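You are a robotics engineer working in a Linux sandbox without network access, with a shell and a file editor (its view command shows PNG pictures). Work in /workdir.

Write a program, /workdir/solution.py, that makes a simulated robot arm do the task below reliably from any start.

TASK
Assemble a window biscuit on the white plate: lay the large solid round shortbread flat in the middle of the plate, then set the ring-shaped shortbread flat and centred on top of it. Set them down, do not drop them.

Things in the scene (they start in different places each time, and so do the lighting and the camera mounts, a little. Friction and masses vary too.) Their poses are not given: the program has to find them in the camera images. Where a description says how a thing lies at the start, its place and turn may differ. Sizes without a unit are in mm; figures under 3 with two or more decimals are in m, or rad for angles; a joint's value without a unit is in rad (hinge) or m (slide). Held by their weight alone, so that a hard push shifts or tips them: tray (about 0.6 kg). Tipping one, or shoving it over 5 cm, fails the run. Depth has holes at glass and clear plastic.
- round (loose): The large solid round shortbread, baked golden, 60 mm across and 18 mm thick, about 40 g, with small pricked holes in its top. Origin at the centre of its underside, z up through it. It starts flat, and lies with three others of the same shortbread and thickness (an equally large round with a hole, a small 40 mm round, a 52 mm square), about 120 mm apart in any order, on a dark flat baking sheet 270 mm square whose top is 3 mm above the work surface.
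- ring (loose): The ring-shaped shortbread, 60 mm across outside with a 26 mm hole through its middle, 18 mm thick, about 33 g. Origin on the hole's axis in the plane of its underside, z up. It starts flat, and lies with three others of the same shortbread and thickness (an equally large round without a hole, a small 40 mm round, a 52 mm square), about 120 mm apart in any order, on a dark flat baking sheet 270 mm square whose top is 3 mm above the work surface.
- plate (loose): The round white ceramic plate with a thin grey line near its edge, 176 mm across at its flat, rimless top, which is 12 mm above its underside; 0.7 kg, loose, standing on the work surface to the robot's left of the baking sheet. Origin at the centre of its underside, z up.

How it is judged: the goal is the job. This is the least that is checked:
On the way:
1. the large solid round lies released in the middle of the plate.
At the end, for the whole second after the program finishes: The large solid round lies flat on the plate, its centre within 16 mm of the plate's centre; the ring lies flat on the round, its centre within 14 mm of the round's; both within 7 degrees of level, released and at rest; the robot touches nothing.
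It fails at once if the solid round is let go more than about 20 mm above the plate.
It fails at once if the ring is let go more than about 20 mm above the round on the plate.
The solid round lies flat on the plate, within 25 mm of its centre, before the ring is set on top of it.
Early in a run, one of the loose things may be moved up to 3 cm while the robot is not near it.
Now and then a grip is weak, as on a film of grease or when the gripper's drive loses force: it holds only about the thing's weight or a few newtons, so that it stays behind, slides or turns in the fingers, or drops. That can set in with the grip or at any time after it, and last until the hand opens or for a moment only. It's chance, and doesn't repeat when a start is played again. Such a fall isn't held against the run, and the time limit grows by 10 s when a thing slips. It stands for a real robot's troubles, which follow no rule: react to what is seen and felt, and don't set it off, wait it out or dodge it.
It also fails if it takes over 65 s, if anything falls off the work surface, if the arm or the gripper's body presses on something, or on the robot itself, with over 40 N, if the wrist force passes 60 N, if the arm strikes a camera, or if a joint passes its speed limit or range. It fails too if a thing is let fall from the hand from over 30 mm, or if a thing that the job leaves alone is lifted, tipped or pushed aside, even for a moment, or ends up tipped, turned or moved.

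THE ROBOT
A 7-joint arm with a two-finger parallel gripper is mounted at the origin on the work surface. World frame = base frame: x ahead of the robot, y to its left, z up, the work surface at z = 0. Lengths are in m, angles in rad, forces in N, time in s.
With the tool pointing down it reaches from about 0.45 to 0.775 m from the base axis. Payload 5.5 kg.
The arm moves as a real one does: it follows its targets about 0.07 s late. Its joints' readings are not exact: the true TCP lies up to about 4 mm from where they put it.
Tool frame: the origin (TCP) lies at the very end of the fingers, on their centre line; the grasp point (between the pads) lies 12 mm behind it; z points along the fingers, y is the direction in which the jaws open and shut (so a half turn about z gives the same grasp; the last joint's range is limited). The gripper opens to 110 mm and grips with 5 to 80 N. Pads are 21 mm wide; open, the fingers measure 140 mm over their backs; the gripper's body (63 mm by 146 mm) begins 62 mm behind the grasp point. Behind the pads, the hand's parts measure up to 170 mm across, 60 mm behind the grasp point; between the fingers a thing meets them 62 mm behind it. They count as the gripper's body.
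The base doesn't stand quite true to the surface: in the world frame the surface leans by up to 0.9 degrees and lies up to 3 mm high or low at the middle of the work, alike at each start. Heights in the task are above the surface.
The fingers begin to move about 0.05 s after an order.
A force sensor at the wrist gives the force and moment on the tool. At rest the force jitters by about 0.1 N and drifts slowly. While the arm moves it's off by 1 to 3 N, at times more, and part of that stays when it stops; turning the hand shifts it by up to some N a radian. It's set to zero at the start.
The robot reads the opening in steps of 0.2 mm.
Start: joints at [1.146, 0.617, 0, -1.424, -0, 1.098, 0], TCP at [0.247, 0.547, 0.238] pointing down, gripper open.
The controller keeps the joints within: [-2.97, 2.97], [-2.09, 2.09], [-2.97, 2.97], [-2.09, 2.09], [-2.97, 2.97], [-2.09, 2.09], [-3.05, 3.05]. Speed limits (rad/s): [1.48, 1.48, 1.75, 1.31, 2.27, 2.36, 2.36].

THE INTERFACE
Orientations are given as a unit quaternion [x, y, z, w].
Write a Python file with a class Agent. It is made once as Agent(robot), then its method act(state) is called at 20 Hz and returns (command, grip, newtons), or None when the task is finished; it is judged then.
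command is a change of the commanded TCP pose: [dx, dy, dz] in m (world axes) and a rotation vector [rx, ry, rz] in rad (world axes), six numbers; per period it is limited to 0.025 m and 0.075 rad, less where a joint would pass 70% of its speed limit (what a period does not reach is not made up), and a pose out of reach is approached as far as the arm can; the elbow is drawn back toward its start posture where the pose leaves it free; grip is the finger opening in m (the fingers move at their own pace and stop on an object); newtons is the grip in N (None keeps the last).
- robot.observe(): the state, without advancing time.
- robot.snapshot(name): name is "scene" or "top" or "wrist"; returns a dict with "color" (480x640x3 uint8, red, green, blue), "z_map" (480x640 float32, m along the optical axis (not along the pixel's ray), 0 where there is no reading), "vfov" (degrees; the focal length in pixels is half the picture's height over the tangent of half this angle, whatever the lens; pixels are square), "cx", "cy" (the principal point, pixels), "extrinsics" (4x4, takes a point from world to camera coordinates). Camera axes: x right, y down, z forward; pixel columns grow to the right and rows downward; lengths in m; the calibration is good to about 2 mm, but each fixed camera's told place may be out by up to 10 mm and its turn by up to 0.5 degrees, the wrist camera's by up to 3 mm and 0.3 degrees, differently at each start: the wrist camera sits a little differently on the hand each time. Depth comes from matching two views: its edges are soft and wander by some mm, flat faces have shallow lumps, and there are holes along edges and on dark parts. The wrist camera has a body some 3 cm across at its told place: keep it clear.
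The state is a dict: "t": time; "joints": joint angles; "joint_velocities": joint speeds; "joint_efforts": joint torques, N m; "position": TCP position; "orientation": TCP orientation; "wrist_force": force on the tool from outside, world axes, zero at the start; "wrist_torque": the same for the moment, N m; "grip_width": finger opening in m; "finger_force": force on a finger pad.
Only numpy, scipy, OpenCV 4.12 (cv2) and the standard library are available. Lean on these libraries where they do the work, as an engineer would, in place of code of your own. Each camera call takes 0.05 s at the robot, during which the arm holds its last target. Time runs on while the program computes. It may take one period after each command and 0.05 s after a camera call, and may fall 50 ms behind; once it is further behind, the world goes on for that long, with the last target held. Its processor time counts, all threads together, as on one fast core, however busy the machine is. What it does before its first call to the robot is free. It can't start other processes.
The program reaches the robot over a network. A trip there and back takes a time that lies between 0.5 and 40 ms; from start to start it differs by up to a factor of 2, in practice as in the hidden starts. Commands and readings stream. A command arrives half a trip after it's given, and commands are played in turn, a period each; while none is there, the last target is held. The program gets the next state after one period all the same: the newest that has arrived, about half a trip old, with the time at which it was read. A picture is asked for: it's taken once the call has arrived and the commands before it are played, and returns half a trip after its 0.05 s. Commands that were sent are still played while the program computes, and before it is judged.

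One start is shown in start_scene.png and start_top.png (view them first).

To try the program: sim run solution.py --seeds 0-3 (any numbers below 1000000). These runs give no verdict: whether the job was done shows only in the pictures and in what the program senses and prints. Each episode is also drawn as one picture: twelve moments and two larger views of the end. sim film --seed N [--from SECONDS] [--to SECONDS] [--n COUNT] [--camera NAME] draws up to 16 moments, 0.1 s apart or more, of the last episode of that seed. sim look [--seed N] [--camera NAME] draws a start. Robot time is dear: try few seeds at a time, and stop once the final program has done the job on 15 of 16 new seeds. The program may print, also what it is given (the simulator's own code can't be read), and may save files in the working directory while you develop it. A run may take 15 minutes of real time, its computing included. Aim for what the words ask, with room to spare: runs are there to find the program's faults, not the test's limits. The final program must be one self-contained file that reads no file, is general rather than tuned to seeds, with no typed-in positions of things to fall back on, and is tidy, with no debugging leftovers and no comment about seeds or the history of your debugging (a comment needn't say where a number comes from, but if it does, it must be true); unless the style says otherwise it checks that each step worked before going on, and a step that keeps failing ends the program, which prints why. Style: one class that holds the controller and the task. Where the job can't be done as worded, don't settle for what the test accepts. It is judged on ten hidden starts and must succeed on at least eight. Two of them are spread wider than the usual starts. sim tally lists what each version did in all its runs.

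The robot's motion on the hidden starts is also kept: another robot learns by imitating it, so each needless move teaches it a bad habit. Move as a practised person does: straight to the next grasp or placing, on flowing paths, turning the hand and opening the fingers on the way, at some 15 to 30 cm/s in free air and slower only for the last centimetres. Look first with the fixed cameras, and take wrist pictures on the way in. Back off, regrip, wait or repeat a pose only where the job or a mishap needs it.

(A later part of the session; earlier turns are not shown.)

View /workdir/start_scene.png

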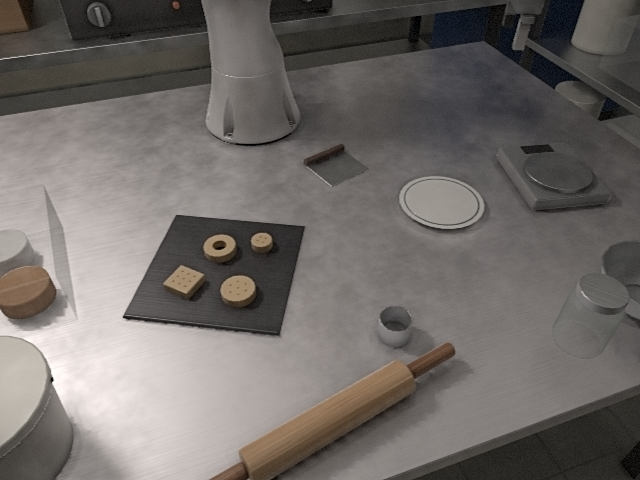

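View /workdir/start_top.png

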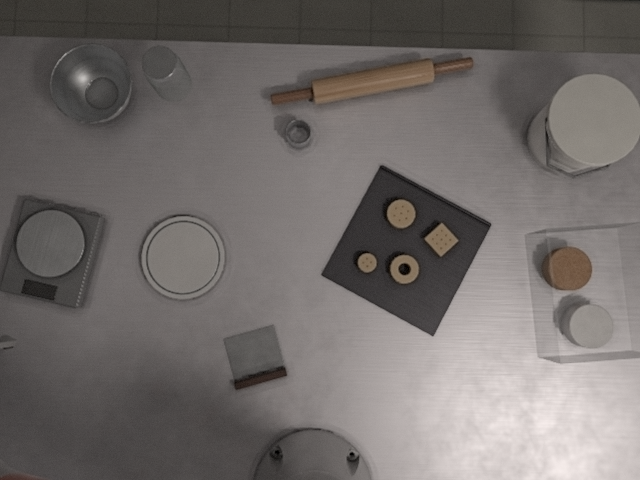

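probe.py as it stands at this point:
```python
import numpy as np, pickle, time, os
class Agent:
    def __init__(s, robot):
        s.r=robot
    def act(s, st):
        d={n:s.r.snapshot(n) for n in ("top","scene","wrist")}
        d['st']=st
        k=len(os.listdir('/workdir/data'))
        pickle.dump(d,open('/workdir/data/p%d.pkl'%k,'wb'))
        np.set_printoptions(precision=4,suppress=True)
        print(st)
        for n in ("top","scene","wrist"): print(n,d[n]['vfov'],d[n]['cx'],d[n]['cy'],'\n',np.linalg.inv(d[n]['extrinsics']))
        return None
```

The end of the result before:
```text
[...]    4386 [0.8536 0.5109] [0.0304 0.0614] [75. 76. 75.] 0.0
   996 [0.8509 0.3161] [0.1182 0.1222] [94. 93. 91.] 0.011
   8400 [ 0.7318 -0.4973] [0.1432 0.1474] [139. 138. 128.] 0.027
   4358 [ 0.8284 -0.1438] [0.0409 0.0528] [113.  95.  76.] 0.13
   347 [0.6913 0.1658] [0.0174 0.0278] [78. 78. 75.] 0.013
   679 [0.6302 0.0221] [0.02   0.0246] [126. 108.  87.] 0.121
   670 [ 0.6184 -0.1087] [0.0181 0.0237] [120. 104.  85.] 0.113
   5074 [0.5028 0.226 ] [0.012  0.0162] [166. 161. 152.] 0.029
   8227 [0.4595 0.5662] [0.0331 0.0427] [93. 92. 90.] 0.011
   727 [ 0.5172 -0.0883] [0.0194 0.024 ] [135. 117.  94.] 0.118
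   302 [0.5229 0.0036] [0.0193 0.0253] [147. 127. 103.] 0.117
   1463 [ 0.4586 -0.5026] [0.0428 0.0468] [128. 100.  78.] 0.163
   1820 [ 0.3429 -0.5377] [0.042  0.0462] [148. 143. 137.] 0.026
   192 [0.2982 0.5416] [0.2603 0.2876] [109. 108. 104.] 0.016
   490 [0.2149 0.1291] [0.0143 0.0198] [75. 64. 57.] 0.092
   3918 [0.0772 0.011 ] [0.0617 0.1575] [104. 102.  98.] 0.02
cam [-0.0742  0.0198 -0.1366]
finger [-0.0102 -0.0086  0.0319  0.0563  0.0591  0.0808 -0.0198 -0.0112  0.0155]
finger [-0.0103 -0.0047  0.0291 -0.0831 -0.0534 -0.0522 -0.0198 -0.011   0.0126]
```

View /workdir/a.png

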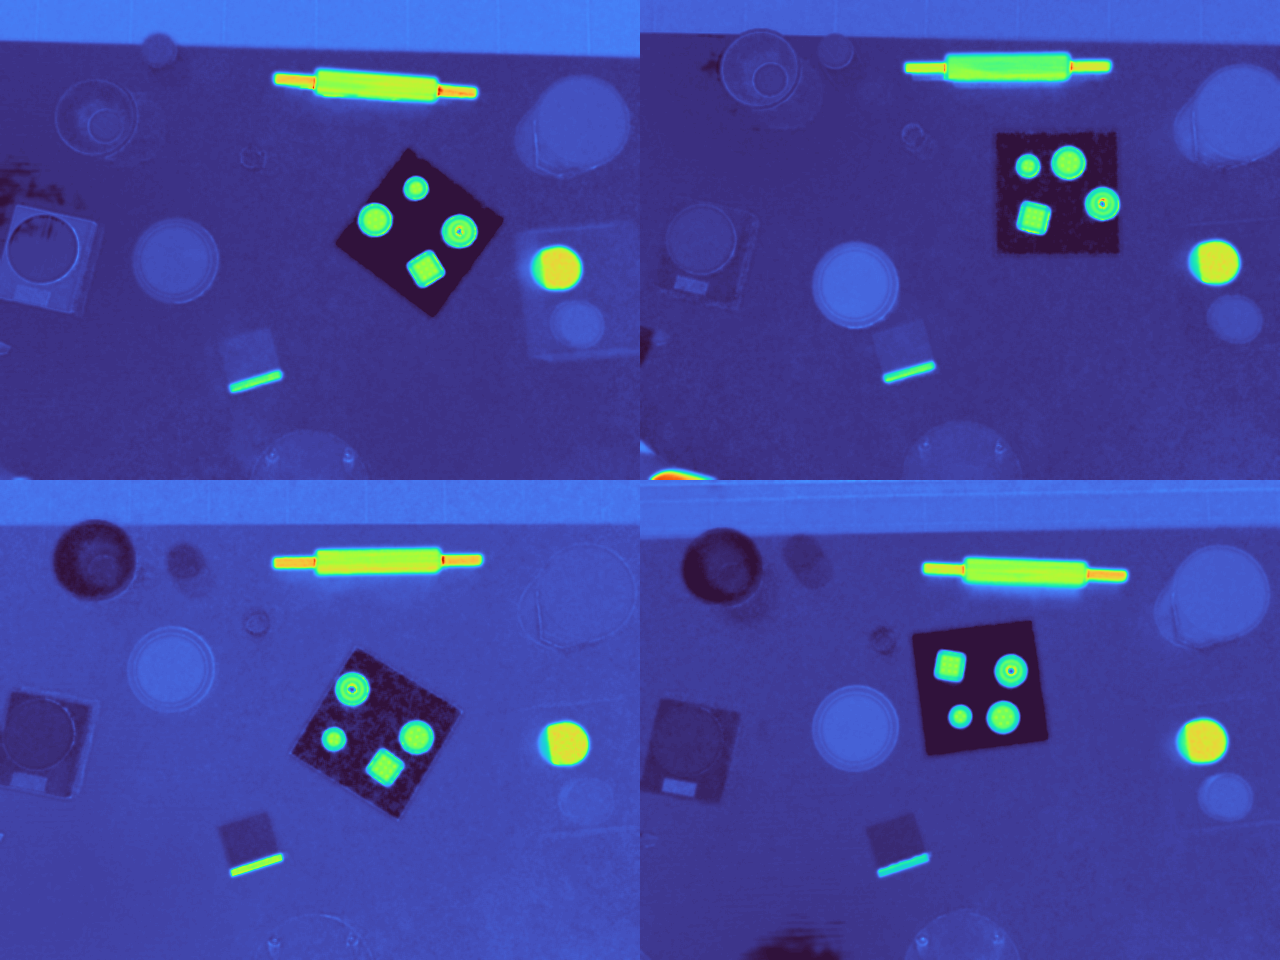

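```bash
cd /workdir; cat > solution.py <<'E'
"""Assemble a window biscuit: the solid round on the plate, the ring on the round.

The fixed cameras give a first map. Wrist pictures taken on the way in correct
each grasp and placing, and one taken on the way out checks the result.

A hand pose is [x, y, z, yaw, tilt_x, tilt_y]: yaw is the heading of the hand's
camera side and the tilt is a rotation vector away from pointing straight down.
A disc (biscuit or plate) is the centre and the normal of its top face.
"""
from collections import Counter
from types import SimpleNamespace

import cv2
import numpy as np
from scipy.ndimage import gaussian_filter1d
from scipy.spatial.transform import Rotation

# The things (m).
BISCUIT_RADIUS = 0.030
BISCUIT_THICKNESS = 0.018
PLATE_RADIUS = 0.088
PLATE_HEIGHT = 0.012
GOLDEN = 0.075              # least (red - blue) / (red + green + blue) of shortbread
GLASS_HEIGHT = 0.15         # assumed for clear things, which give no depth

# The robot.
PERIOD = 0.05
UP = np.array([0.0, 0.0, 1.0])
DOWN = Rotation.from_rotvec([0.0, np.pi, 0.0])
SHOULDER, UPPER_ARM, FOREARM, HAND = 0.36, 0.42, 0.40, 0.284
JOINT_SPEEDS = 0.58 * np.array([1.48, 1.48, 1.31, 2.36, 2.36])    # joints 1, 2, 4, 6, 7
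INNER_REACH, OUTER_REACH = 0.45, 0.80
MAX_TWIST = np.radians(125)     # of the yaw from the arm's own heading

# Grasping and placing.
OPENING = 0.084
GRIP_FORCE = 18.0
GRASP_DEPTH = 0.013         # fingertips below the biscuit's top
CREEP_GAP = 0.003           # the last stretch before touching down
CREEP_SPEED = 0.015
TOUCH_FORCE = 3.0
BUMP_FORCE = 9.0
CENTRED = 0.008
LEVEL = np.radians(5)
MAX_SETBACKS = 4            # for each biscuit

# Paths.
SPEED = 0.28
TURN_SPEED = 1.1
ACCELERATION = 0.7
PATH_STEP = 0.002
UPRIGHT = 0.020             # a path leaves and reaches a biscuit vertically for this far
CARRY_HEIGHT = 0.075
FAR_LOOK, NEAR_LOOK = 0.14, 0.055     # path left when the wrist pictures are taken


class Agent:
    def __init__(self, robot):
        self.robot = robot
        self.rng = np.random.default_rng(0)
        self.state = None
        self.pose = None        # commanded hand pose
        self.grip = None        # commanded opening
        self.speed = 0.0
        self.things = {}        # "round", "ring", "plate": the disc as last seen
        self.held = None        # the gripped biscuit's disc, in the tool frame
        self.steps = self.assemble()

    def act(self, state):
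        self.state = state
        if self.pose is None:
            self.pose, self.grip = self.measured_pose(), state["grip_width"]
        try:
            target = next(self.steps)
        except StopIteration:
            return None
        except RuntimeError as reason:
            print(f"Stopped: {reason}")
            return None
        turn = self.rotation(target) * self.rotation(self.pose).inv()
        command = np.r_[target[:3] - self.pose[:3], turn.as_rotvec()]
        self.pose = target
        return command, self.grip, GRIP_FORCE

    # ------------------------------------------------------------------ the task

    def assemble(self):
        """The whole job, as a generator of one hand pose per period."""
        self.survey()
        setbacks = Counter()
        name = "round"
        self.head_for(name)
        while name:
            trouble = (yield from self.pick(name)) or (yield from self.place(name))
            if not trouble:
                following = "ring" if name == "round" else None
                self.head_for(following)
                yield from self.advance(travelled=0.05)
                if name in self.look().found and self.due() == following:
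                    name = following
                    continue
                trouble = "does not lie flat and centred"
            print(f"The {name} {trouble}.")
            setbacks[name] += 1
            yield from self.search(name)
            if self.due() == name and setbacks[name] >= MAX_SETBACKS:
                raise RuntimeError(f"after {MAX_SETBACKS} tries the {name} {trouble}")
            name = self.due()
            self.head_for(name)
        yield from self.advance()
        print("The window biscuit is assembled.")

    def due(self):
        """The biscuit that has to be moved next; None when the job is done."""
        for name, support in (("round", "plate"), ("ring", "round")):
            top, below = self.things[name], self.things[support]
            offset = top.centre - below.centre
            if (np.hypot(*offset[:2]) > CENTRED or abs(offset[2] - BISCUIT_THICKNESS) > 0.005
                    or top.normal @ below.normal < np.cos(LEVEL)):
                return name
        return None

    def head_for(self, name):
        """Plan the way to a biscuit, or with None just up and clear of the stack."""
        if name:
            self.plan(self.grasp_pose(name, self.pose[3], self.clutter, margin=0.008))
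        else:
            self.plan_straight(self.pose + np.r_[0.07 * UP, 0, 0, 0])

    def pick(self, name):
        """Follow the planned way to a biscuit and grip it. Returns what went wrong, if anything."""
        self.grip = OPENING
        around = np.empty((0, 3))
        for remaining in (FAR_LOOK, NEAR_LOOK):
            if remaining == FAR_LOOK and self.remaining() < FAR_LOOK:
                continue
            yield from self.advance(remaining=remaining)
            view = self.look()
            if name in view.found:
                around = np.vstack([around, view.ground])
                self.steer(self.grasp_pose(name, self.path[-1, 3], around, margin=0.001))
        if name not in view.found:
            return "is not where it was seen"
        if not (yield from self.advance(guarded=True)):
            return "is blocked by something"
        yield from self.move_fingers(0.0)
        if not self.gripping():
            yield from self.move_fingers(OPENING)
            return "was missed"
        self.held = SimpleNamespace(centre=-GRASP_DEPTH * UP, normal=-UP)
        return None

    def place(self, name):
        """Carry the gripped biscuit over and set it down. Returns what went wrong, if anything."""
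        self.plan(self.place_pose(name, self.pose[3]))
        for remaining in (FAR_LOOK, NEAR_LOOK):
            if remaining == FAR_LOOK and self.remaining() < FAR_LOOK + 0.04:
                continue
            if not (yield from self.advance(remaining=remaining)):
                return "slipped out of the fingers"
            self.look()
            self.steer(self.place_pose(name, self.path[-1, 3]))
        if (yield from self.advance(guarded=True, end_speed=CREEP_SPEED)):
            yield from self.touch_down()
        if not self.gripping():
            return "slipped out of the fingers"
        self.things[name] = self.in_world(self.held)
        self.held = None
        yield from self.move_fingers(OPENING)
        return None

    def touch_down(self):
        """Creep down until the biscuit is felt to stand, or a little past where it must."""
        floor = self.pose[2] - CREEP_GAP - 0.002
        free = self.state["wrist_force"][2]
        while self.pose[2] > floor and self.state["wrist_force"][2] - free < TOUCH_FORCE:
            free = min(free, self.state["wrist_force"][2])
            yield self.pose - np.r_[CREEP_SPEED * PERIOD * UP, 0, 0, 0]
        self.speed = 0.0
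        yield self.pose + np.r_[max(self.state["position"][2] - self.pose[2], 0.0) * UP, 0, 0, 0]

    def search(self, name):
        """After a setback, rise over the biscuit's last known place and find it again."""
        self.held = None
        self.grip = OPENING
        yield from self.brake()
        spot = self.things[name].centre
        for height in (0.09, 0.22):
            self.plan_straight(np.r_[spot[:2], self.table_height(spot) + height, self.pose[3], 0, 0])
            yield from self.advance()
            if name in self.look().found:
                return
            for camera in ("scene", "top"):
                found = self.find_biscuits(self.picture(camera))
                if name in found:
                    self.things[name] = found[name]
                    return
        raise RuntimeError(f"the {name} cannot be found lying anywhere")

    # ------------------------------------------------------- grasps and placings

    def grasp_pose(self, name, yaw, around, margin):
        """The pose that grips a biscuit across its middle, clear of the points `around`."""
        disc = self.things[name]
        if np.hypot(*disc.centre[:2]) > OUTER_REACH:
            raise RuntimeError(f"the {name} is out of reach")
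        tilt = self.tilt_between(UP, disc.normal)
        tips = disc.centre - GRASP_DEPTH * Rotation.from_rotvec([*tilt, 0]).apply(UP)
        pose = np.r_[tips, yaw, tilt]
        apart = np.linalg.norm(np.cross(around - tips, disc.normal), axis=1) > BISCUIT_RADIUS + 0.007
        pose[3] = self.best_yaw(pose, np.vstack([around[apart], self.tall]), margin)
        return pose

    def place_pose(self, name, yaw):
        """The pose that holds the gripped biscuit level, just above its support."""
        support = self.things["plate" if name == "round" else "round"]
        top = support.centre + (BISCUIT_THICKNESS + CREEP_GAP) * UP
        pose = np.r_[top - GRASP_DEPTH * UP, yaw, 0, 0]
        pose[3] = self.best_yaw(pose, self.tall, 0.02)
        pose[4:] = self.tilt_between(self.rotation(pose).apply(self.held.normal), UP)
        pose[:3] = top - self.rotation(pose).apply(self.held.centre)
        return pose

    def best_yaw(self, pose, points, margin):
        """The yaw nearest the pose's own that keeps the hand clear of the points.

        Points that come less than `margin` above the fingertips are no obstacle.
        """
        points = Rotation.from_rotvec([*pose[4:], 0]).inv().apply(points - pose[:3])
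        points = points[(points[:, 2] > margin) & (np.hypot(*points[:, :2].T) < 0.14)]
        heading = np.arctan2(pose[1], pose[0])
        yaws = pose[3] + np.radians(np.arange(-180, 180, 6))
        yaws = yaws[np.abs(yaws - heading) <= MAX_TWIST]
        cost = np.abs(yaws - pose[3])
        finger = OPENING / 2 + 0.0075
        # Fingers, body and camera: centre, half sizes, height above the tips, room wanted.
        for x, y, half_x, half_y, height, room in (
                (0, finger, 0.011, 0.0075, 0, 0.016), (0, -finger, 0.011, 0.0075, 0, 0.016),
                (0, 0, 0.032, 0.085, 0.055, 0.035), (0.074, 0.020, 0.015, 0.015, 0.10, 0.035)):
            near = points[(points[:, 2] > height) & (np.hypot(*points[:, :2].T) < np.hypot(
                abs(x) + half_x, abs(y) + half_y) + room)]
            if len(near) < 4:
                continue
            near = near[::1 + len(near) // 600]
            turned = (near[:, 0] + 1j * near[:, 1]) * np.exp(-1j * yaws)[:, None]
            gaps = np.hypot(np.maximum(np.abs(turned.real - x) - half_x, 0),
                            np.maximum(np.abs(turned.imag - y) - half_y, 0))
            cost += 12 * np.maximum(1 - np.partition(gaps, 3, axis=1)[:, 3] / room, 0) ** 2
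        return yaws[np.argmin(cost)]

    @staticmethod
    def tilt_between(start, end):
        """The tilt that takes one near-vertical direction to another; none if it is slight."""
        axis = np.cross(start, end)[:2]
        angle = np.arccos(np.clip(start @ end, -1, 1))
        return axis / np.linalg.norm(axis) * min(angle, 0.6) if angle > LEVEL else np.zeros(2)

    def move_fingers(self, opening):
        """Open or close on the spot, until the fingers are clear of the biscuit or press on it."""
        self.grip = opening
        for _ in range(25):
            before = self.state["grip_width"]
            yield self.pose
            width = self.state["grip_width"]
            if opening:
                if width > 2 * BISCUIT_RADIUS + 0.008:
                    return
            elif width < OPENING - 0.006 and abs(width - before) < 0.0005:
                return
        if opening:
            raise RuntimeError("the fingers do not open")

    def gripping(self):
        return abs(self.state["grip_width"] - 2 * BISCUIT_RADIUS) < 0.008

    def in_world(self, disc):
        rotation = Rotation.from_quat(self.state["orientation"])
        return SimpleNamespace(centre=self.state["position"] + rotation.apply(disc.centre),
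                               normal=rotation.apply(disc.normal))

    # -------------------------------------------------------------------- motion

    @staticmethod
    def rotation(pose):
        return Rotation.from_rotvec([*pose[4:], 0]) * Rotation.from_rotvec(pose[3] * UP) * DOWN

    def measured_pose(self):
        rotation = Rotation.from_quat(self.state["orientation"]) * DOWN.inv()
        side = rotation.apply([1, 0, 0])
        yaw = np.arctan2(side[1], side[0])
        tilt = (rotation * Rotation.from_rotvec(-yaw * UP)).as_rotvec()
        return np.r_[self.state["position"], yaw, tilt[:2]]

    def plan(self, goal):
        """Plan one arch to the goal: up, over whatever stands between, and down."""
        start, end = self.pose[:3], goal[:3]
        line = np.linspace(start, end, 20)
        line[:, :2] *= np.maximum(INNER_REACH / np.hypot(*line[:, :2].T), 1)[:, None]
        height = max(self.table_height(end) + CARRY_HEIGHT, end[2] + 0.05)
        beside = np.linalg.norm(self.tall[:, None, :2] - line[:, :2], axis=2).min(axis=1)
        height = max(height, np.max(self.tall[beside < 0.075, 2] + 0.03, initial=0))
        over_start, over_end = np.r_[start[:2], max(height, start[2])], np.r_[end[:2], height]
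        if start[2] > height + 0.05:
            over_end[2] += 0.03
        middle = (over_start + over_end) / 2
        middle[:2] *= 1 + 1.3 * max(INNER_REACH / np.hypot(*middle[:2]) - 1, 0)

        def towards_middle(corner):
            return corner + (middle - corner) * min(1, 0.11 / (np.linalg.norm(middle - corner) + 1e-9))

        def curve(a, b, c):
            t = np.linspace(0, 1, 30)[:, None]
            return (1 - t) ** 2 * a + 2 * t * (1 - t) * b + t ** 2 * c

        leave, arrive = towards_middle(over_start), towards_middle(over_end)
        lifted = np.r_[start[:2], min(start[2] + UPRIGHT, over_start[2])]
        points = np.vstack([start, curve(lifted, over_start, leave), curve(leave, middle, arrive),
                            curve(arrive, over_end, end + UPRIGHT * UP), end])
        along = np.r_[0, np.cumsum(np.linalg.norm(np.diff(points, axis=0), axis=1))]
        turned = self.ease(along, lifted[2] - start[2], along[-1] - 2 * UPRIGHT)
        self.follow(np.c_[points, self.pose[3:] + turned[:, None] * (goal[3:] - self.pose[3:])])

    def plan_straight(self, goal):
        """Plan a direct move; from low down it rises before it goes sideways."""
        t = np.linspace(0, 1, 30)[:, None]
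        path = self.pose + t ** 3 * (goal - self.pose)
        path[:, 2:3] = self.pose[2] + t * (goal[2] - self.pose[2])
        self.follow(path)

    def steer(self, goal):
        """Bend the rest of the path smoothly to a corrected goal."""
        ahead = self.along > self.progress
        along = np.r_[self.progress, self.along[ahead]]
        path = np.vstack([self.pose, self.path[ahead]])
        share = self.ease(along, along[0], along[-1] - UPRIGHT)
        self.follow(path + share[:, None] * (goal - path[-1]))

    @staticmethod
    def ease(x, start, end):
        t = np.clip((x - start) / max(end - start, 1e-6), 0, 1)
        return t * t * (3 - 2 * t)

    def follow(self, path):
        """Take up a path of poses: space it evenly and find the speed allowed along it."""
        weights = np.array([1, 1, 1, 0.05, 0.05, 0.05])
        along = np.r_[0, np.cumsum(np.linalg.norm(np.diff(path, axis=0) * weights, axis=1) + 1e-9)]
        self.along = np.linspace(0, along[-1], 3 + int(along[-1] / PATH_STEP))
        self.path = np.column_stack([np.interp(self.along, along, column) for column in path.T])
        self.progress = 0.0

        def rate(values):
            return np.gradient(values, self.along[1], axis=0)

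        tangent = rate(self.path)
        bend = np.linalg.norm(rate(gaussian_filter1d(tangent[:, :3], 2, axis=0, mode="nearest")), axis=1)
        self.allowed = 1 / np.max([
            np.full(len(bend), 1 / SPEED), np.sqrt(bend / (1.5 * ACCELERATION)),
            np.linalg.norm(tangent[:, 3:], axis=1) / TURN_SPEED,
            np.max(np.abs(rate(self.joint_angles(self.path))) / JOINT_SPEEDS, axis=1)], axis=0)

    @staticmethod
    def joint_angles(path):
        """Joints 1, 2, 4, 6 and 7 with the elbow up and the hand down, for pacing a path."""
        heading = np.arctan2(path[:, 1], path[:, 0])
        out, up = np.hypot(path[:, 0], path[:, 1]), path[:, 2] + HAND - SHOULDER
        elbow = np.arccos(np.clip((out ** 2 + up ** 2 - UPPER_ARM ** 2 - FOREARM ** 2)
                                  / (2 * UPPER_ARM * FOREARM), -1, 1))
        shoulder = np.arctan2(out, up) - np.arctan2(FOREARM * np.sin(elbow),
                                                    UPPER_ARM + FOREARM * np.cos(elbow))
        return np.column_stack([heading, shoulder, elbow, shoulder + elbow, heading - path[:, 3]])

    def remaining(self):
        return self.along[-1] - self.progress

    def step(self):
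        self.progress = min(self.progress + self.speed * PERIOD, self.along[-1])
        return np.array([np.interp(self.progress, self.along, column) for column in self.path.T])

    def advance(self, remaining=0.0, travelled=np.inf, guarded=False, end_speed=0.0):
        """Go on along the path. False if cut short by a lost biscuit or, guarded, by a bump."""
        free = self.state["wrist_force"][2]
        while self.remaining() > remaining + 1e-9 and self.progress < travelled:
            if self.held and not self.gripping():
                return False
            if guarded and self.state["wrist_force"][2] - free > BUMP_FORCE:
                self.speed = 0.0
                yield np.r_[self.pose[:2], self.state["position"][2], self.pose[3:]]
                return False
            limits = np.r_[self.allowed[:-1], end_speed]
            distance = self.along - self.progress
            braking = np.sqrt(limits ** 2 + 2 * ACCELERATION * np.maximum(distance - self.speed * PERIOD / 2, 0))
            self.speed = min(self.speed + ACCELERATION * PERIOD, braking[distance > 0].min(),
                             0.02 + 4 * self.remaining())
            self.speed = max(self.speed, CREEP_SPEED)
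            yield self.step()
        if self.remaining() < 1e-9:
            self.speed = end_speed
        return True

    def brake(self):
        while self.speed > 3 * ACCELERATION * PERIOD:
            self.speed -= 3 * ACCELERATION * PERIOD
            yield self.step()
        self.speed = 0.0

    # ---------------------------------------------------------------- perception

    def survey(self):
        """Map the table, the plate, the two biscuits and the obstacles with the fixed cameras."""
        for camera in ("top", "scene", "top"):
            view = self.picture(camera)
            if camera == "top":
                self.map_table(view)
            found = self.find_biscuits(view)
            plate = self.spot_plate(view)
            if plate:
                found["plate"] = plate
            for name, disc in found.items():
                self.things.setdefault(name, disc)
            if len(self.things) == 3:
                return
        missing = {"round", "ring", "plate"} - set(self.things)
        raise RuntimeError(f"the fixed cameras do not show the {' or the '.join(sorted(missing))}")

    def map_table(self, view):
        """Find the table's plane and what stands on it."""
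        points = view.points[::6, ::6][view.valid[::6, ::6]]
        self.table = self.fit_plane(points[np.abs(points[:, 2]) < 0.04], 0.005)
        points = view.points[::2, ::2][view.valid[::2, ::2]]
        height = points[:, 2] - self.table_height(points)
        self.clutter = points[(height > 0.009) & (height < 0.035)]
        grey = cv2.cvtColor(view.color, cv2.COLOR_RGB2GRAY)
        glass = self.opened(~view.valid & (grey > 0.5 * np.median(grey)), 15)
        rows, columns = np.nonzero(glass[::3, ::3])
        glass = self.on_plane(view, np.c_[columns, rows] * 3, self.table) + GLASS_HEIGHT * UP
        self.tall = np.vstack([points[(height > 0.028) & (height < 0.2)][::2], glass])

    def table_height(self, points):
        centre, normal = self.table.centre, self.table.normal
        return centre[2] - (points[..., :2] - centre[:2]) @ normal[:2] / normal[2]

    def look(self):
        """Take a wrist picture and bring up to date all that it shows."""
        view = self.picture("wrist")
        view.found = self.find_biscuits(view)
        position, rotation = view.hand
        for name, disc in list(view.found.items()):
            centre = rotation.inv().apply(disc.centre - position)
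            if self.held and np.linalg.norm(centre) < 0.03:
                self.held = SimpleNamespace(centre=centre, normal=rotation.inv().apply(disc.normal))
                del view.found[name]
        plate = self.fit_plate(view, self.things["plate"].centre)
        if plate:
            shift = plate.centre - self.things["plate"].centre
            if np.linalg.norm(self.things["round"].centre - plate.centre) < PLATE_RADIUS:
                self.things["round"].centre = self.things["round"].centre + shift
            self.things["plate"] = plate
        self.things.update(view.found)
        points = view.points[::2, ::2][view.valid[::2, ::2]]
        view.ground = points[points[:, 2] < position[2] - 0.02]
        return view

    def picture(self, camera):
        """A camera's picture with a world point for each pixel."""
        shot = self.robot.snapshot(camera)
        skip = 2 if camera == "wrist" else 1
        depth, color = shot["z_map"][::skip, ::skip], np.ascontiguousarray(shot["color"][::skip, ::skip])
        focal = len(depth) / 2 / np.tan(np.radians(shot["vfov"]) / 2)
        lens = np.array([[focal, 0, shot["cx"] / skip], [0, focal, shot["cy"] / skip], [0, 0, 1]])
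        frame = np.linalg.inv(shot["extrinsics"])
        to_ray = frame[:3, :3] @ np.linalg.inv(lens)
        rows, columns = np.indices(depth.shape, dtype=np.float32)
        points = cv2.transform(cv2.merge([columns * depth, rows * depth, depth.copy()]),
                               np.c_[to_ray, frame[:3, 3]])
        red, green, blue = cv2.split(cv2.blur(color, (3, 3)).astype(np.float32))
        view = SimpleNamespace(color=color, depth=depth, points=points, valid=depth > 0, focal=focal,
                               origin=frame[:3, 3], to_ray=to_ray, close=camera == "wrist",
                               golden=red - blue > GOLDEN * (red + green + blue + 10))
        if view.close:
            if self.pose is not None and not hasattr(self, "mount"):
                raise RuntimeError("no mount")
            hand = frame @ self.mount
            view.hand = hand[:3, 3], Rotation.from_matrix(hand[:3, :3])
        return view

    def find_biscuits(self, view):
        """The solid round and the ring, as far as the picture shows them."""
        tolerance = 0.003 if view.close else 0.007
        golden = view.golden & view.valid & (np.abs(view.points[..., 2]) < 0.3)
        count, labels, stats, _ = cv2.connectedComponentsWithStats(golden.astype(np.uint8))
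        found = {}
        for label in np.nonzero(stats[1:, cv2.CC_STAT_AREA] > 150)[0] + 1:
            blob = labels == label
            pixel_area = (np.median(view.depth[blob]) / view.focal) ** 2
            for _ in range(3):      # biscuits that touch or are stacked share a blob
                points = view.points[blob]
                if not 0.0007 < len(points) * pixel_area < 0.012:
                    break
                plane = self.fit_plane(points, tolerance / 2)
                face = np.zeros_like(blob)
                face[blob] = np.abs((points - plane.centre) @ plane.normal) < tolerance
                disc = self.fit_disc(view, self.outline(face), plane, BISCUIT_RADIUS)
                name = self.name_biscuit(view, disc, face) if disc else None
                if name:
                    if name not in found or disc.arc > found[name].arc:
                        found[name] = disc
                    face[blob] = np.linalg.norm(points - disc.centre, axis=1) < BISCUIT_RADIUS + 0.007
                blob &= ~face
        return found

    def name_biscuit(self, view, disc, face):
        """"round" or "ring" for a circle that is filled like one, else None."""
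        if disc.arc < (0.55 if view.close else 0.7) or disc.normal[2] < 0.6:
            return None
        if not view.close:
            if not 0.010 < disc.centre[2] - self.table_height(disc.centre) < 0.065:
                return None
            if np.hypot(*disc.centre[:2]) > OUTER_REACH:
                return None
        distance = np.linalg.norm(self.on_plane(view, np.argwhere(face)[:, ::-1], disc) - disc.centre, axis=1)
        middle, rim = np.sum(distance < 0.008), np.sum((distance > 0.017) & (distance < 0.026))
        if rim < 0.25 * len(distance) * (np.mean(distance < BISCUIT_RADIUS)) or rim == 0:
            return None
        filled = middle / 0.008 ** 2 / (rim / (0.026 ** 2 - 0.017 ** 2))
        return "round" if filled > 0.6 else "ring"

    def spot_plate(self, view):
        """Search a fixed camera's whole picture for the plate."""
        height = view.points[..., 2] - self.table_height(view.points)
        near = view.valid & (np.abs(height) < 0.03)
        table = self.fit_plane(view.points[::6, ::6][near[::6, ::6]], 0.005)
        height = (view.points - table.centre) @ table.normal
        raised = view.valid & (np.abs(height - PLATE_HEIGHT) < 0.006) & ~view.golden
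        raised = self.opened(cv2.medianBlur(raised.astype(np.uint8), 5), 21)
        count, labels = cv2.connectedComponents(raised.astype(np.uint8))
        plates = [self.fit_plate(view, np.median(view.points[(labels == label) & view.valid], axis=0))
                  for label in range(1, count)]
        return max((plate for plate in plates if plate and plate.arc > 0.6),
                   key=lambda plate: plate.arc, default=None)

    def fit_plate(self, view, guess):
        """The plate near a guessed centre, from the step down at its edge."""
        offset = view.points - guess.astype(np.float32)
        distance = np.hypot(offset[..., 0], offset[..., 1])
        inner = view.valid & ~view.golden & (distance < 0.07) & (np.abs(offset[..., 2]) < 0.025)
        if inner.sum() < 500:
            return None
        plane = self.fit_plane(view.points[inner], 0.002 if view.close else 0.004)
        height = (view.points - plane.centre.astype(np.float32)) @ plane.normal.astype(np.float32)
        near = view.valid & (distance < 0.16)
        below = self.opened(near & (height < -PLATE_HEIGHT / 2), 3)
        edge = self.outline(near & (np.abs(height) < PLATE_HEIGHT / 2))
        edge = edge[cv2.dilate(below.astype(np.uint8), np.ones((5, 5)))[edge[:, 1], edge[:, 0]] > 0]
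        disc = self.fit_disc(view, edge, plane, PLATE_RADIUS)
        return disc if disc and disc.arc > 0.35 and disc.normal[2] > 0.99 else None

    def fit_plane(self, points, tolerance):
        """The plane that holds most of the points, with its normal upward."""
        points = points[::1 + len(points) // 800].astype(float)
        a, b, c = points[self.rng.integers(len(points), size=(3, 50))]
        normals = np.cross(b - a, c - a)
        lengths = np.linalg.norm(normals, axis=1)
        normals /= lengths[:, None] + 1e-12
        inside = np.abs(normals @ points.T - np.sum(normals * a, axis=1)[:, None]) < tolerance
        inside = inside[np.argmax(inside.sum(axis=1) * (lengths > 1e-7))]
        for _ in range(3):
            centre = points[inside].mean(axis=0)
            normal = np.linalg.svd(points[inside] - centre, full_matrices=False)[2][-1]
            inside = np.abs((points - centre) @ normal) < tolerance
        return SimpleNamespace(centre=centre, normal=normal * np.copysign(1, normal[2]))

    def fit_disc(self, view, pixels, plane, radius):
        """The circle of a known radius in a plane that passes through most of the pixels.

        Its `arc` is the share of the circumference along which pixels were found.
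        """
        if len(pixels) < 30 or plane.normal[2] < 0.5:
            return None
        u = np.cross([0, 1, 0], plane.normal)
        u /= np.linalg.norm(u)
        v = np.cross(plane.normal, u)
        offsets = self.on_plane(view, pixels[::1 + len(pixels) // 400], plane) - plane.centre
        points = offsets @ u + 1j * (offsets @ v)
        a, b = points[self.rng.integers(len(points), size=(2, 200))]
        half = np.abs(b - a) / 2 + 1e-9
        centres = (a + b) / 2 + 0.5j * (b - a) / half * np.sqrt(np.maximum(radius ** 2 - half ** 2, 0))
        tolerance = 0.002 + 0.012 * radius
        centre = centres[np.argmax(np.sum(np.abs(np.abs(points - centres[:, None]) - radius) < tolerance, axis=1))]
        for _ in range(4):
            spokes = points - centre
            spokes = spokes[np.abs(np.abs(spokes) - radius) < 1.5 * tolerance]
            directions = np.c_[spokes.real, spokes.imag] / np.abs(spokes)[:, None]
            centre += complex(*np.linalg.lstsq(directions, np.abs(spokes) - radius, rcond=None)[0])
        spokes = points - centre
        angles = np.angle(spokes[np.abs(np.abs(spokes) - radius) < tolerance])
        arc = np.mean(np.histogram(angles, 48, (-np.pi, np.pi))[0] > 0)
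        return SimpleNamespace(centre=plane.centre + centre.real * u + centre.imag * v,
                               normal=plane.normal, arc=arc)

    @staticmethod
    def on_plane(view, pixels, plane):
        """Where the rays through the pixels (column, row) meet a plane."""
        rays = np.c_[pixels, np.ones(len(pixels))] @ view.to_ray.T
        return view.origin + rays * ((plane.centre - view.origin) @ plane.normal / (rays @ plane.normal))[:, None]

    @staticmethod
    def outline(mask):
        """The pixels (column, row) on the outer edges of a mask's patches."""
        contours, _ = cv2.findContours(cv2.medianBlur(mask.astype(np.uint8), 3),
                                       cv2.RETR_EXTERNAL, cv2.CHAIN_APPROX_NONE)
        return np.vstack([np.empty((0, 2), int), *(c[:, 0] for c in contours if len(c) > 20)])

    @staticmethod
    def opened(mask, size):
        return cv2.morphologyEx(mask.astype(np.uint8), cv2.MORPH_OPEN, np.ones((size, size))) > 0
E
python3 - <<'E'
import re
s=open('/workdir/solution.py').read()
s=s.replace('''            if self.pose is not None and not hasattr(self, "mount"):
                raise RuntimeError("no mount")
''','')
s=s.replace('''        """Map the table, the plate, the two biscuits and the obstacles with the fixed cameras."""
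''','''        """Map the table, the plate, the two biscuits and the obstacles with the fixed cameras."""
        hand = np.eye(4)
        hand[:3, :3], hand[:3, 3] = self.rotation(self.pose).as_matrix(), self.pose[:3]
        self.mount = self.robot.snapshot("wrist")["extrinsics"] @ hand      # tool frame to camera
''')
open('/workdir/solution.py','w').write(s)
E
cat > off.py <<'E'
import pickle,sys,time,glob,numpy as np
from solution import *
np.set_printoptions(precision=4,suppress=True)
class R:
    def __init__(s,d): s.d=d
    def snapshot(s,n): return s.d[n]
for f in sorted(glob.glob('data/p*.pkl')):
    d=pickle.load(open(f,'rb'));a=Agent(R(d));t=time.process_time();a.act(d['st']);print(f,time.process_time()-t, a.pose, a.path[-1],len(a.tall))
    for k,v in a.things.items(): print('  top',k,v.centre,v.normal,round(v.arc,2))
    v=a.picture('scene');F=a.find_biscuits(v);F['plate']=a.spot_plate(v)
    for k,v in F.items(): print('  scene',k,v and (v.centre,v.normal,round(v.arc,2)))
E
python3 off.py
```

```text
data/p0.pkl 0.15404654100000004 [ 0.248   0.5451  0.2375  1.146   0.0014 -0.0007] [ 0.571  -0.1285  0.0179  1.146   0.      0.    ] 4953
  top round [ 0.571  -0.1285  0.0309] [-0.0023 -0.0301  0.9995] 0.79
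  top ring [ 0.5498 -0.3088  0.03  ] [-0.0127  0.0741  0.9972] 0.92
  top plate [0.4808 0.2915 0.0212] [-0.0168  0.0055  0.9998] 0.92
  scene plate (array([0.4658, 0.2996, 0.0086]), array([0.0041, 0.0072, 1.    ]), np.float64(0.83))
data/p1.pkl 0.15576876699999986 [ 0.2481  0.5452  0.2373  1.146   0.0015 -0.0007] [ 0.6714 -0.2153  0.0202  1.146   0.      0.    ] 4700
  top round [ 0.6714 -0.2153  0.0332] [0.0214 0.0566 0.9982] 0.85
  top ring [ 0.5892 -0.2899  0.0323] [0.0331 0.0097 0.9994] 0.73
  top plate [0.4037 0.2258 0.0192] [-0.0149 -0.0091  0.9998] 0.85
  scene plate (array([0.3997, 0.2351, 0.0035]), array([-0.0239, -0.0031,  0.9997]), np.float64(0.69))
data/p2.pkl 0.2364846949999999 [ 0.2481  0.5452  0.2372  1.146   0.0015 -0.0007] [ 0.4795 -0.2168  0.0183  1.146   0.      0.    ] 4947
  top plate [0.6363 0.2984 0.0144] [-0.0063  0.0027  1.    ] 0.96
  top round [ 0.4795 -0.2168  0.0313] [-0.0285  0.0078  0.9996] 0.79
  top ring [ 0.5809 -0.085   0.0313] [-0.016   0.0218  0.9996] 0.98
  scene round (array([ 0.4802, -0.2171,  0.0315]), array([-0.036 ,  0.0183,  0.9992]), np.float64(0.81))
  scene ring (array([ 0.5809, -0.0849,  0.0314]), array([-0.011 ,  0.0245,  0.9996]), np.float64(0.98))
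  scene plate (array([0.6235, 0.2967, 0.0241]), array([-0.0057,  0.0067,  1.    ]), np.float64(0.92))
data/p3.pkl 0.10963908999999994 [ 0.248   0.5451  0.2372  1.146   0.0014 -0.0007] [ 0.5185 -0.0885  0.0051  1.146   0.      0.    ] 4769
  top ring [ 0.6184 -0.1081  0.018 ] [-0.0101 -0.0517  0.9986] 0.96
  top round [ 0.5185 -0.0885  0.0181] [0.0464 0.0358 0.9983] 0.77
  top plate [0.5033 0.2247 0.011 ] [-0.01   -0.0169  0.9998] 0.92
  scene round (array([ 0.5328, -0.1059,  0.0162]), array([-0.0073,  0.0445,  0.999 ]), np.float64(0.98))
  scene ring (array([ 0.6319, -0.1263,  0.0176]), array([-0.0127,  0.0053,  0.9999]), np.float64(0.98))
  scene plate (array([0.5107, 0.2094, 0.0077]), array([-0.0197, -0.0081,  0.9998]), np.float64(0.88))
```

```bash
cd /workdir; cat > off2.py <<'E'
import pickle,sys,time,glob,numpy as np
from solution import *
np.set_printoptions(precision=4,suppress=True)
class R:
    def __init__(s,d): s.d=d
    def snapshot(s,n): return s.d[n]
tiles=[]
class A(Agent):
    dbg=False
    def name_biscuit(s,view,disc,face):
        r=super().name_biscuit(view,disc,face)
        if s.dbg:
            y,x=np.argwhere(face).mean(0).astype(int);im=view.color[:,:,::-1].copy();o=s.outline(face);im[o[:,1],o[:,0],2]=255
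            im=cv2.getRectSubPix(im,(60,60),(float(x),float(y)));im=cv2.resize(im,(180,180),interpolation=0)
            cv2.putText(im,'%s %.2f %.2f'%(r,disc.arc,disc.normal[2]),(2,14),0,.5,(0,255,0));tiles.append(im)
        return r
for f in sorted(glob.glob('data/p*.pkl')):
    d=pickle.load(open(f,'rb'));a=A(R(d));a.act(d['st']);a.dbg=True
    for c in('top','scene'): a.find_biscuits(a.picture(c))
while len(tiles)%10: tiles.append(tiles[0]*0)
cv2.imwrite('a.png',np.vstack([np.hstack(tiles[i:i+10]) for i in range(0,len(tiles),10)]))
E
python3 off2.py
```

View /workdir/a.png

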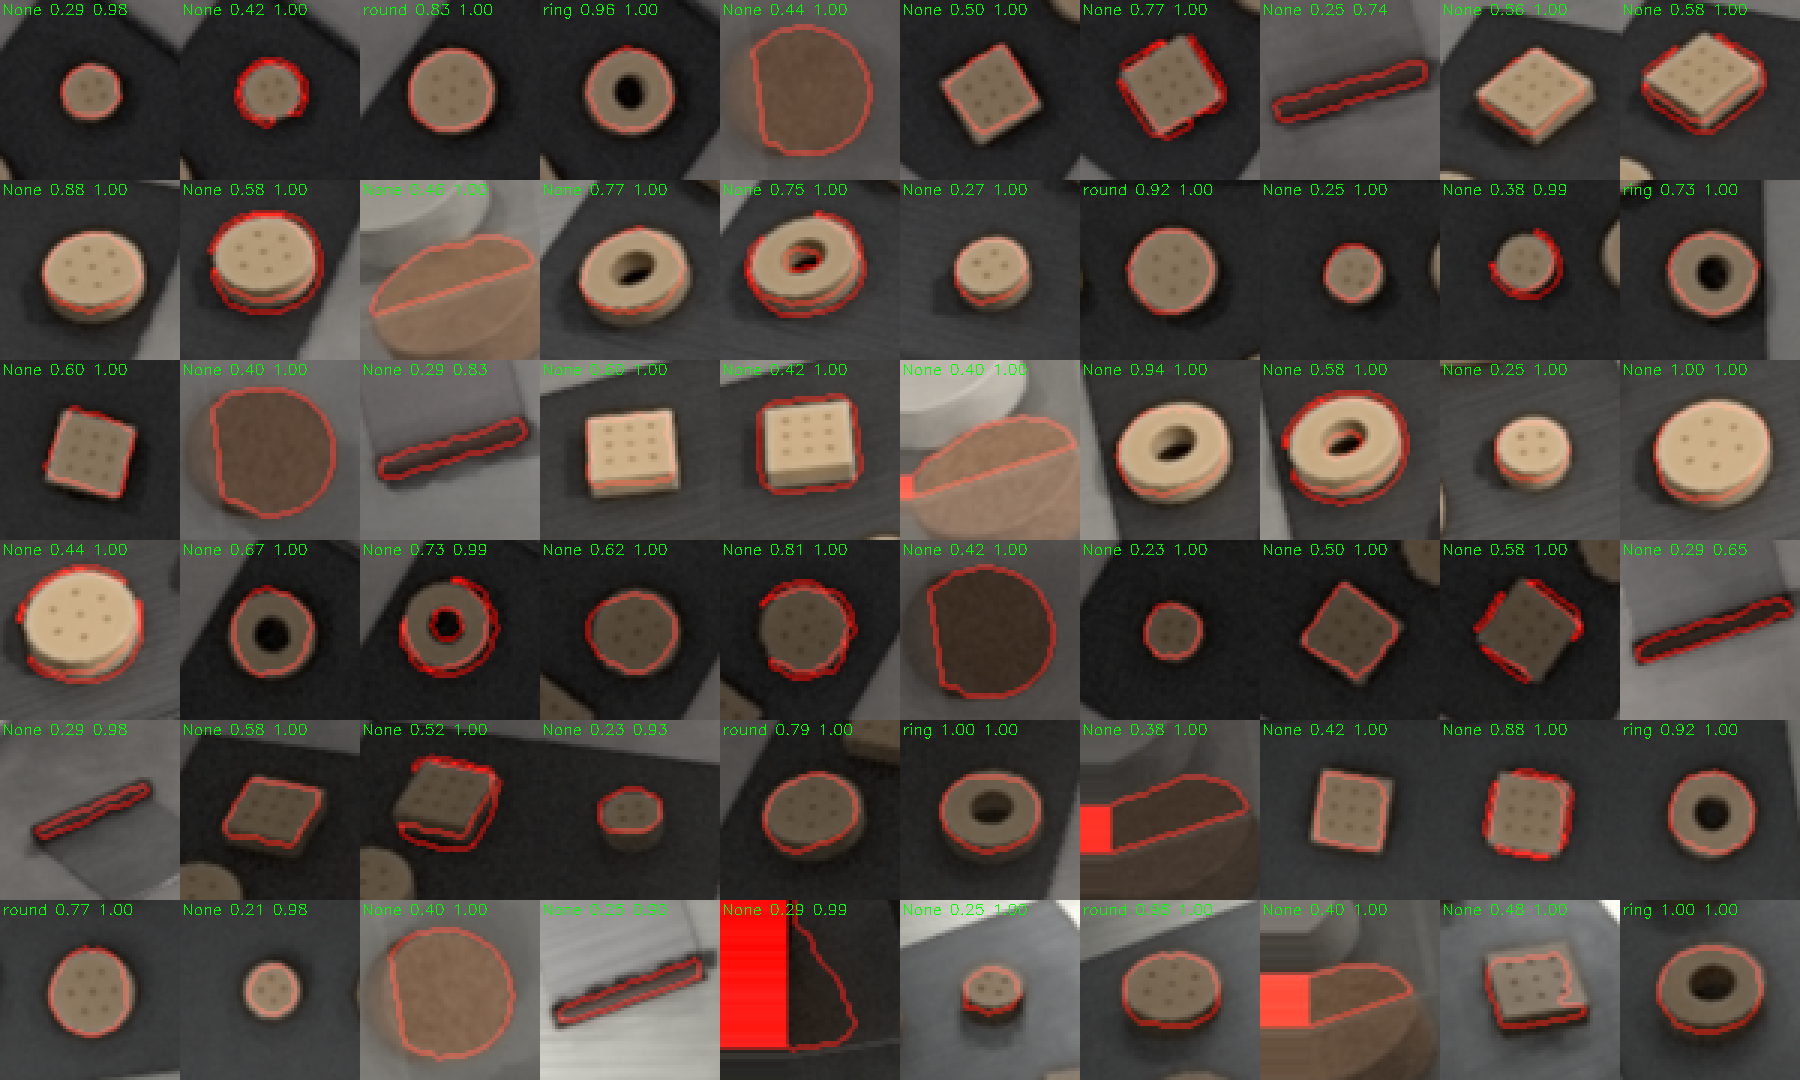

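```bash
cd /workdir; python3 - <<'E'
s=open('/workdir/solution.py').read()
s=s.replace('''                disc = self.fit_disc(view, self.outline(face), plane, BISCUIT_RADIUS)
                name = self.name_biscuit(view, disc, face) if disc else None
''','''                # Depth edges wander and colour bleeds, but brightness has a sharp edge.
                sharp = (cv2.dilate(face.astype(np.uint8), np.ones((3, 3) if view.close else (5, 5))) > 0)
                sharp &= view.golden & (view.grey > 0.7 * np.median(view.grey[face]))
                disc = self.fit_disc(view, self.outline(sharp), plane, BISCUIT_RADIUS)
                name = self.name_biscuit(view, disc, sharp) if disc else None
''')
s=s.replace('''                    face[blob] = np.linalg.norm(points - disc.centre, axis=1) < BISCUIT_RADIUS + 0.007
                blob &= ~face
''','''                    face[blob] = np.linalg.norm(points - disc.centre, axis=1) < BISCUIT_RADIUS + 0.007
                blob = self.opened(blob & ~face, 5)
''')
s=s.replace('''        grey = cv2.cvtColor(view.color, cv2.COLOR_RGB2GRAY)
        glass = self.opened(~view.valid & (grey > 0.5 * np.median(grey)), 15)''','''        glass = self.opened(~view.valid & (view.grey > 0.5 * np.median(view.grey)), 15)''')
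s=s.replace("SimpleNamespace(color=color, depth","SimpleNamespace(color=color, grey=cv2.cvtColor(color, cv2.COLOR_RGB2GRAY), depth")
s=s.replace("if not 0.010 < disc.centre[2] - self.table_height(disc.centre) < 0.065:","if not -0.01 < disc.centre[2] - self.table_height(disc.centre) < 0.08:")
s=s.replace("(0.55 if view.close else 0.7)","(0.55 if view.close else 0.65)")
open('/workdir/solution.py','w').write(s)
E
python3 off2.py
cat > devtail.py <<'E'

import pickle as _pk, time as _tm, os as _os
_Base=Agent
class _Rec:
    def __init__(s,r,a): s.r=r;s.a=a
    def snapshot(s,n):
        d=s.r.snapshot(n); s.a.shots.append((n,s.a.state['t'],d,dict(s.a.things),s.a.held)); return d
    def observe(s): return s.r.observe()
class Agent(_Base):
    def __init__(s,robot):
        s.shots=[];s.log=[];super().__init__(_Rec(robot,s)); np.set_printoptions(precision=1,suppress=True)
    def look(s):
        t=_tm.process_time();v=super().look()
        f=lambda d:'%s n%.0f a%.2f'%(d.centre*1000,np.degrees(np.arccos(min(1,abs(d.normal[2])))),getattr(d,'arc',0))
        print('%.2f'%s.state['t'],'ms%.0f'%((_tm.process_time()-t)*1e3),{k:f(d) for k,d in v.found.items()},'plate',f(s.things['plate']),'held',s.held and f(s.held))
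        return v
    def act(s,st):
        try: r=super().act(st)
        except Exception:
            s.dump(); raise
        s.log.append((st,s.pose.copy(),s.grip))
        if r is None or st['t']>63: s.dump()
        return r
    def dump(s):
        k=len([f for f in _os.listdir('/workdir/data') if f[0]=='r'])
        _pk.dump((s.shots,s.log),open('/workdir/data/r%d.pkl'%k,'wb'));print('saved',k)
E
cat solution.py devtail.py > dev.py; sim run dev.py --seeds 0-1
```

View /workdir/a.png

```text
seed 0: ran (16.92 s, 0.09 s of it while the program computed)
  peaks (forces smoothed over 0.04 s; joint_speed as a share of its limit): {'wrist_N': 7.38, 'joint_speed': 0.51}
  printed:
    3.08 ms32 {'ring': '[583.6 -81.6  24.3] n1 a1.00', 'round': '[ 483.8 -212.3   23.2] n1 a1.00'} plate [637.1 298.1  14.4] n1 a0.83 held None
    3.45 ms28 {'round': '[ 484.6 -213.2   23.4] n1 a1.00'} plate [637.1 298.1  14.4] n1 a0.83 held None
    7.58 ms31 {} plate [628.1 282.4  15.7] n1 a0.65 held [  2.1  -0.4 -12.5] n1 a0.00
    7.90 ms25 {} plate [627.3 282.1  15.2] n1 a0.77 held [  2.2  -0.4 -12.5] n1 a0.00
    9.53 ms29 {'round': '[626.8 281.8  32.7] n1 a0.98'} plate [627.3 282.5  15.1] n1 a0.77 held None
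    10.56 ms28 {'ring': '[582.5 -78.6  23.3] n1 a0.98'} plate [627.3 282.5  15.1] n1 a0.77 held None
    10.93 ms53 {'ring': '[583.  -79.8  24. ] n1 a1.00'} plate [627.3 282.5  15.1] n1 a0.77 held None
    13.11 ms42 {'round': '[628.  281.9  33.9] n1 a0.98'} plate [627.9 282.9  16.3] n1 a0.56 held [ -0.5  -0.6 -12.9] n1 a0.00
    13.53 ms29 {} plate [627.3 282.6  15.4] n1 a0.77 held [ -0.2  -0.5 -12.9] n1 a0.00
    15.12 ms43 {'ring': '[627.4 281.7  50.7] n1 a1.00'} plate [628.  283.1  15.2] n1 a0.90 held None
    The window biscuit is assembled.
    saved 1
seed 1: ran (15.45 s, 0.08 s of it while the program computed)
  peaks (forces smoothed over 0.04 s; joint_speed as a share of its limit): {'wrist_N': 26.93, 'joint_speed': 0.45}
  printed:
    2.68 ms43 {'ring': '[ 625.  -115.5   24.7] n1 a0.56', 'round': '[525.9 -96.6  23. ] n1 a0.69'} plate [502.6 225.3  11.2] n1 a0.94 held None
    3.37 ms47 {'ring': '[ 625.3 -115.5   24.4] n1 a1.00', 'round': '[526.3 -96.7  22.8] n1 a0.90'} plate [502.6 225.3  11.2] n1 a0.94 held None
    6.25 ms38 {} plate [532.6 208.8  13.9] n1 a0.52 held [ -2.2   2.1 -12.7] n1 a0.00
    6.58 ms26 {} plate [532.4 209.1  13.5] n1 a0.71 held [ -2.2   2.  -12.8] n1 a0.00
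    8.22 ms27 {'round': '[532.3 209.3  31. ] n1 a1.00'} plate [532.8 209.6  13.6] n1 a0.73 held None
    9.10 ms48 {'ring': '[ 627.8 -114.    24.1] n1 a1.00'} plate [532.8 209.6  13.6] n1 a0.73 held None
    9.48 ms46 {'ring': '[ 628.6 -115.    24.4] n1 a1.00'} plate [532.8 209.6  13.6] n1 a0.73 held None
    11.62 ms44 {} plate [532.9 208.6  14.5] n1 a0.42 held [ -1.6   1.9 -13.3] n1 a0.00
    12.05 ms27 {} plate [532.6 209.6  14.1] n1 a0.65 held [ -1.7   1.9 -13.2] n1 a0.00
    13.63 ms35 {'ring': '[532.2 209.7  49.3] n0 a1.00'} plate [533.6 209.4  13.8] n1 a0.90 held None
    The window biscuit is assembled.
    saved 0
seed 0 drawn, picture: /workdir/pics/film_6_0.png
seed 1 drawn, picture: /workdir/pics/film_6_1.png
2 run
```

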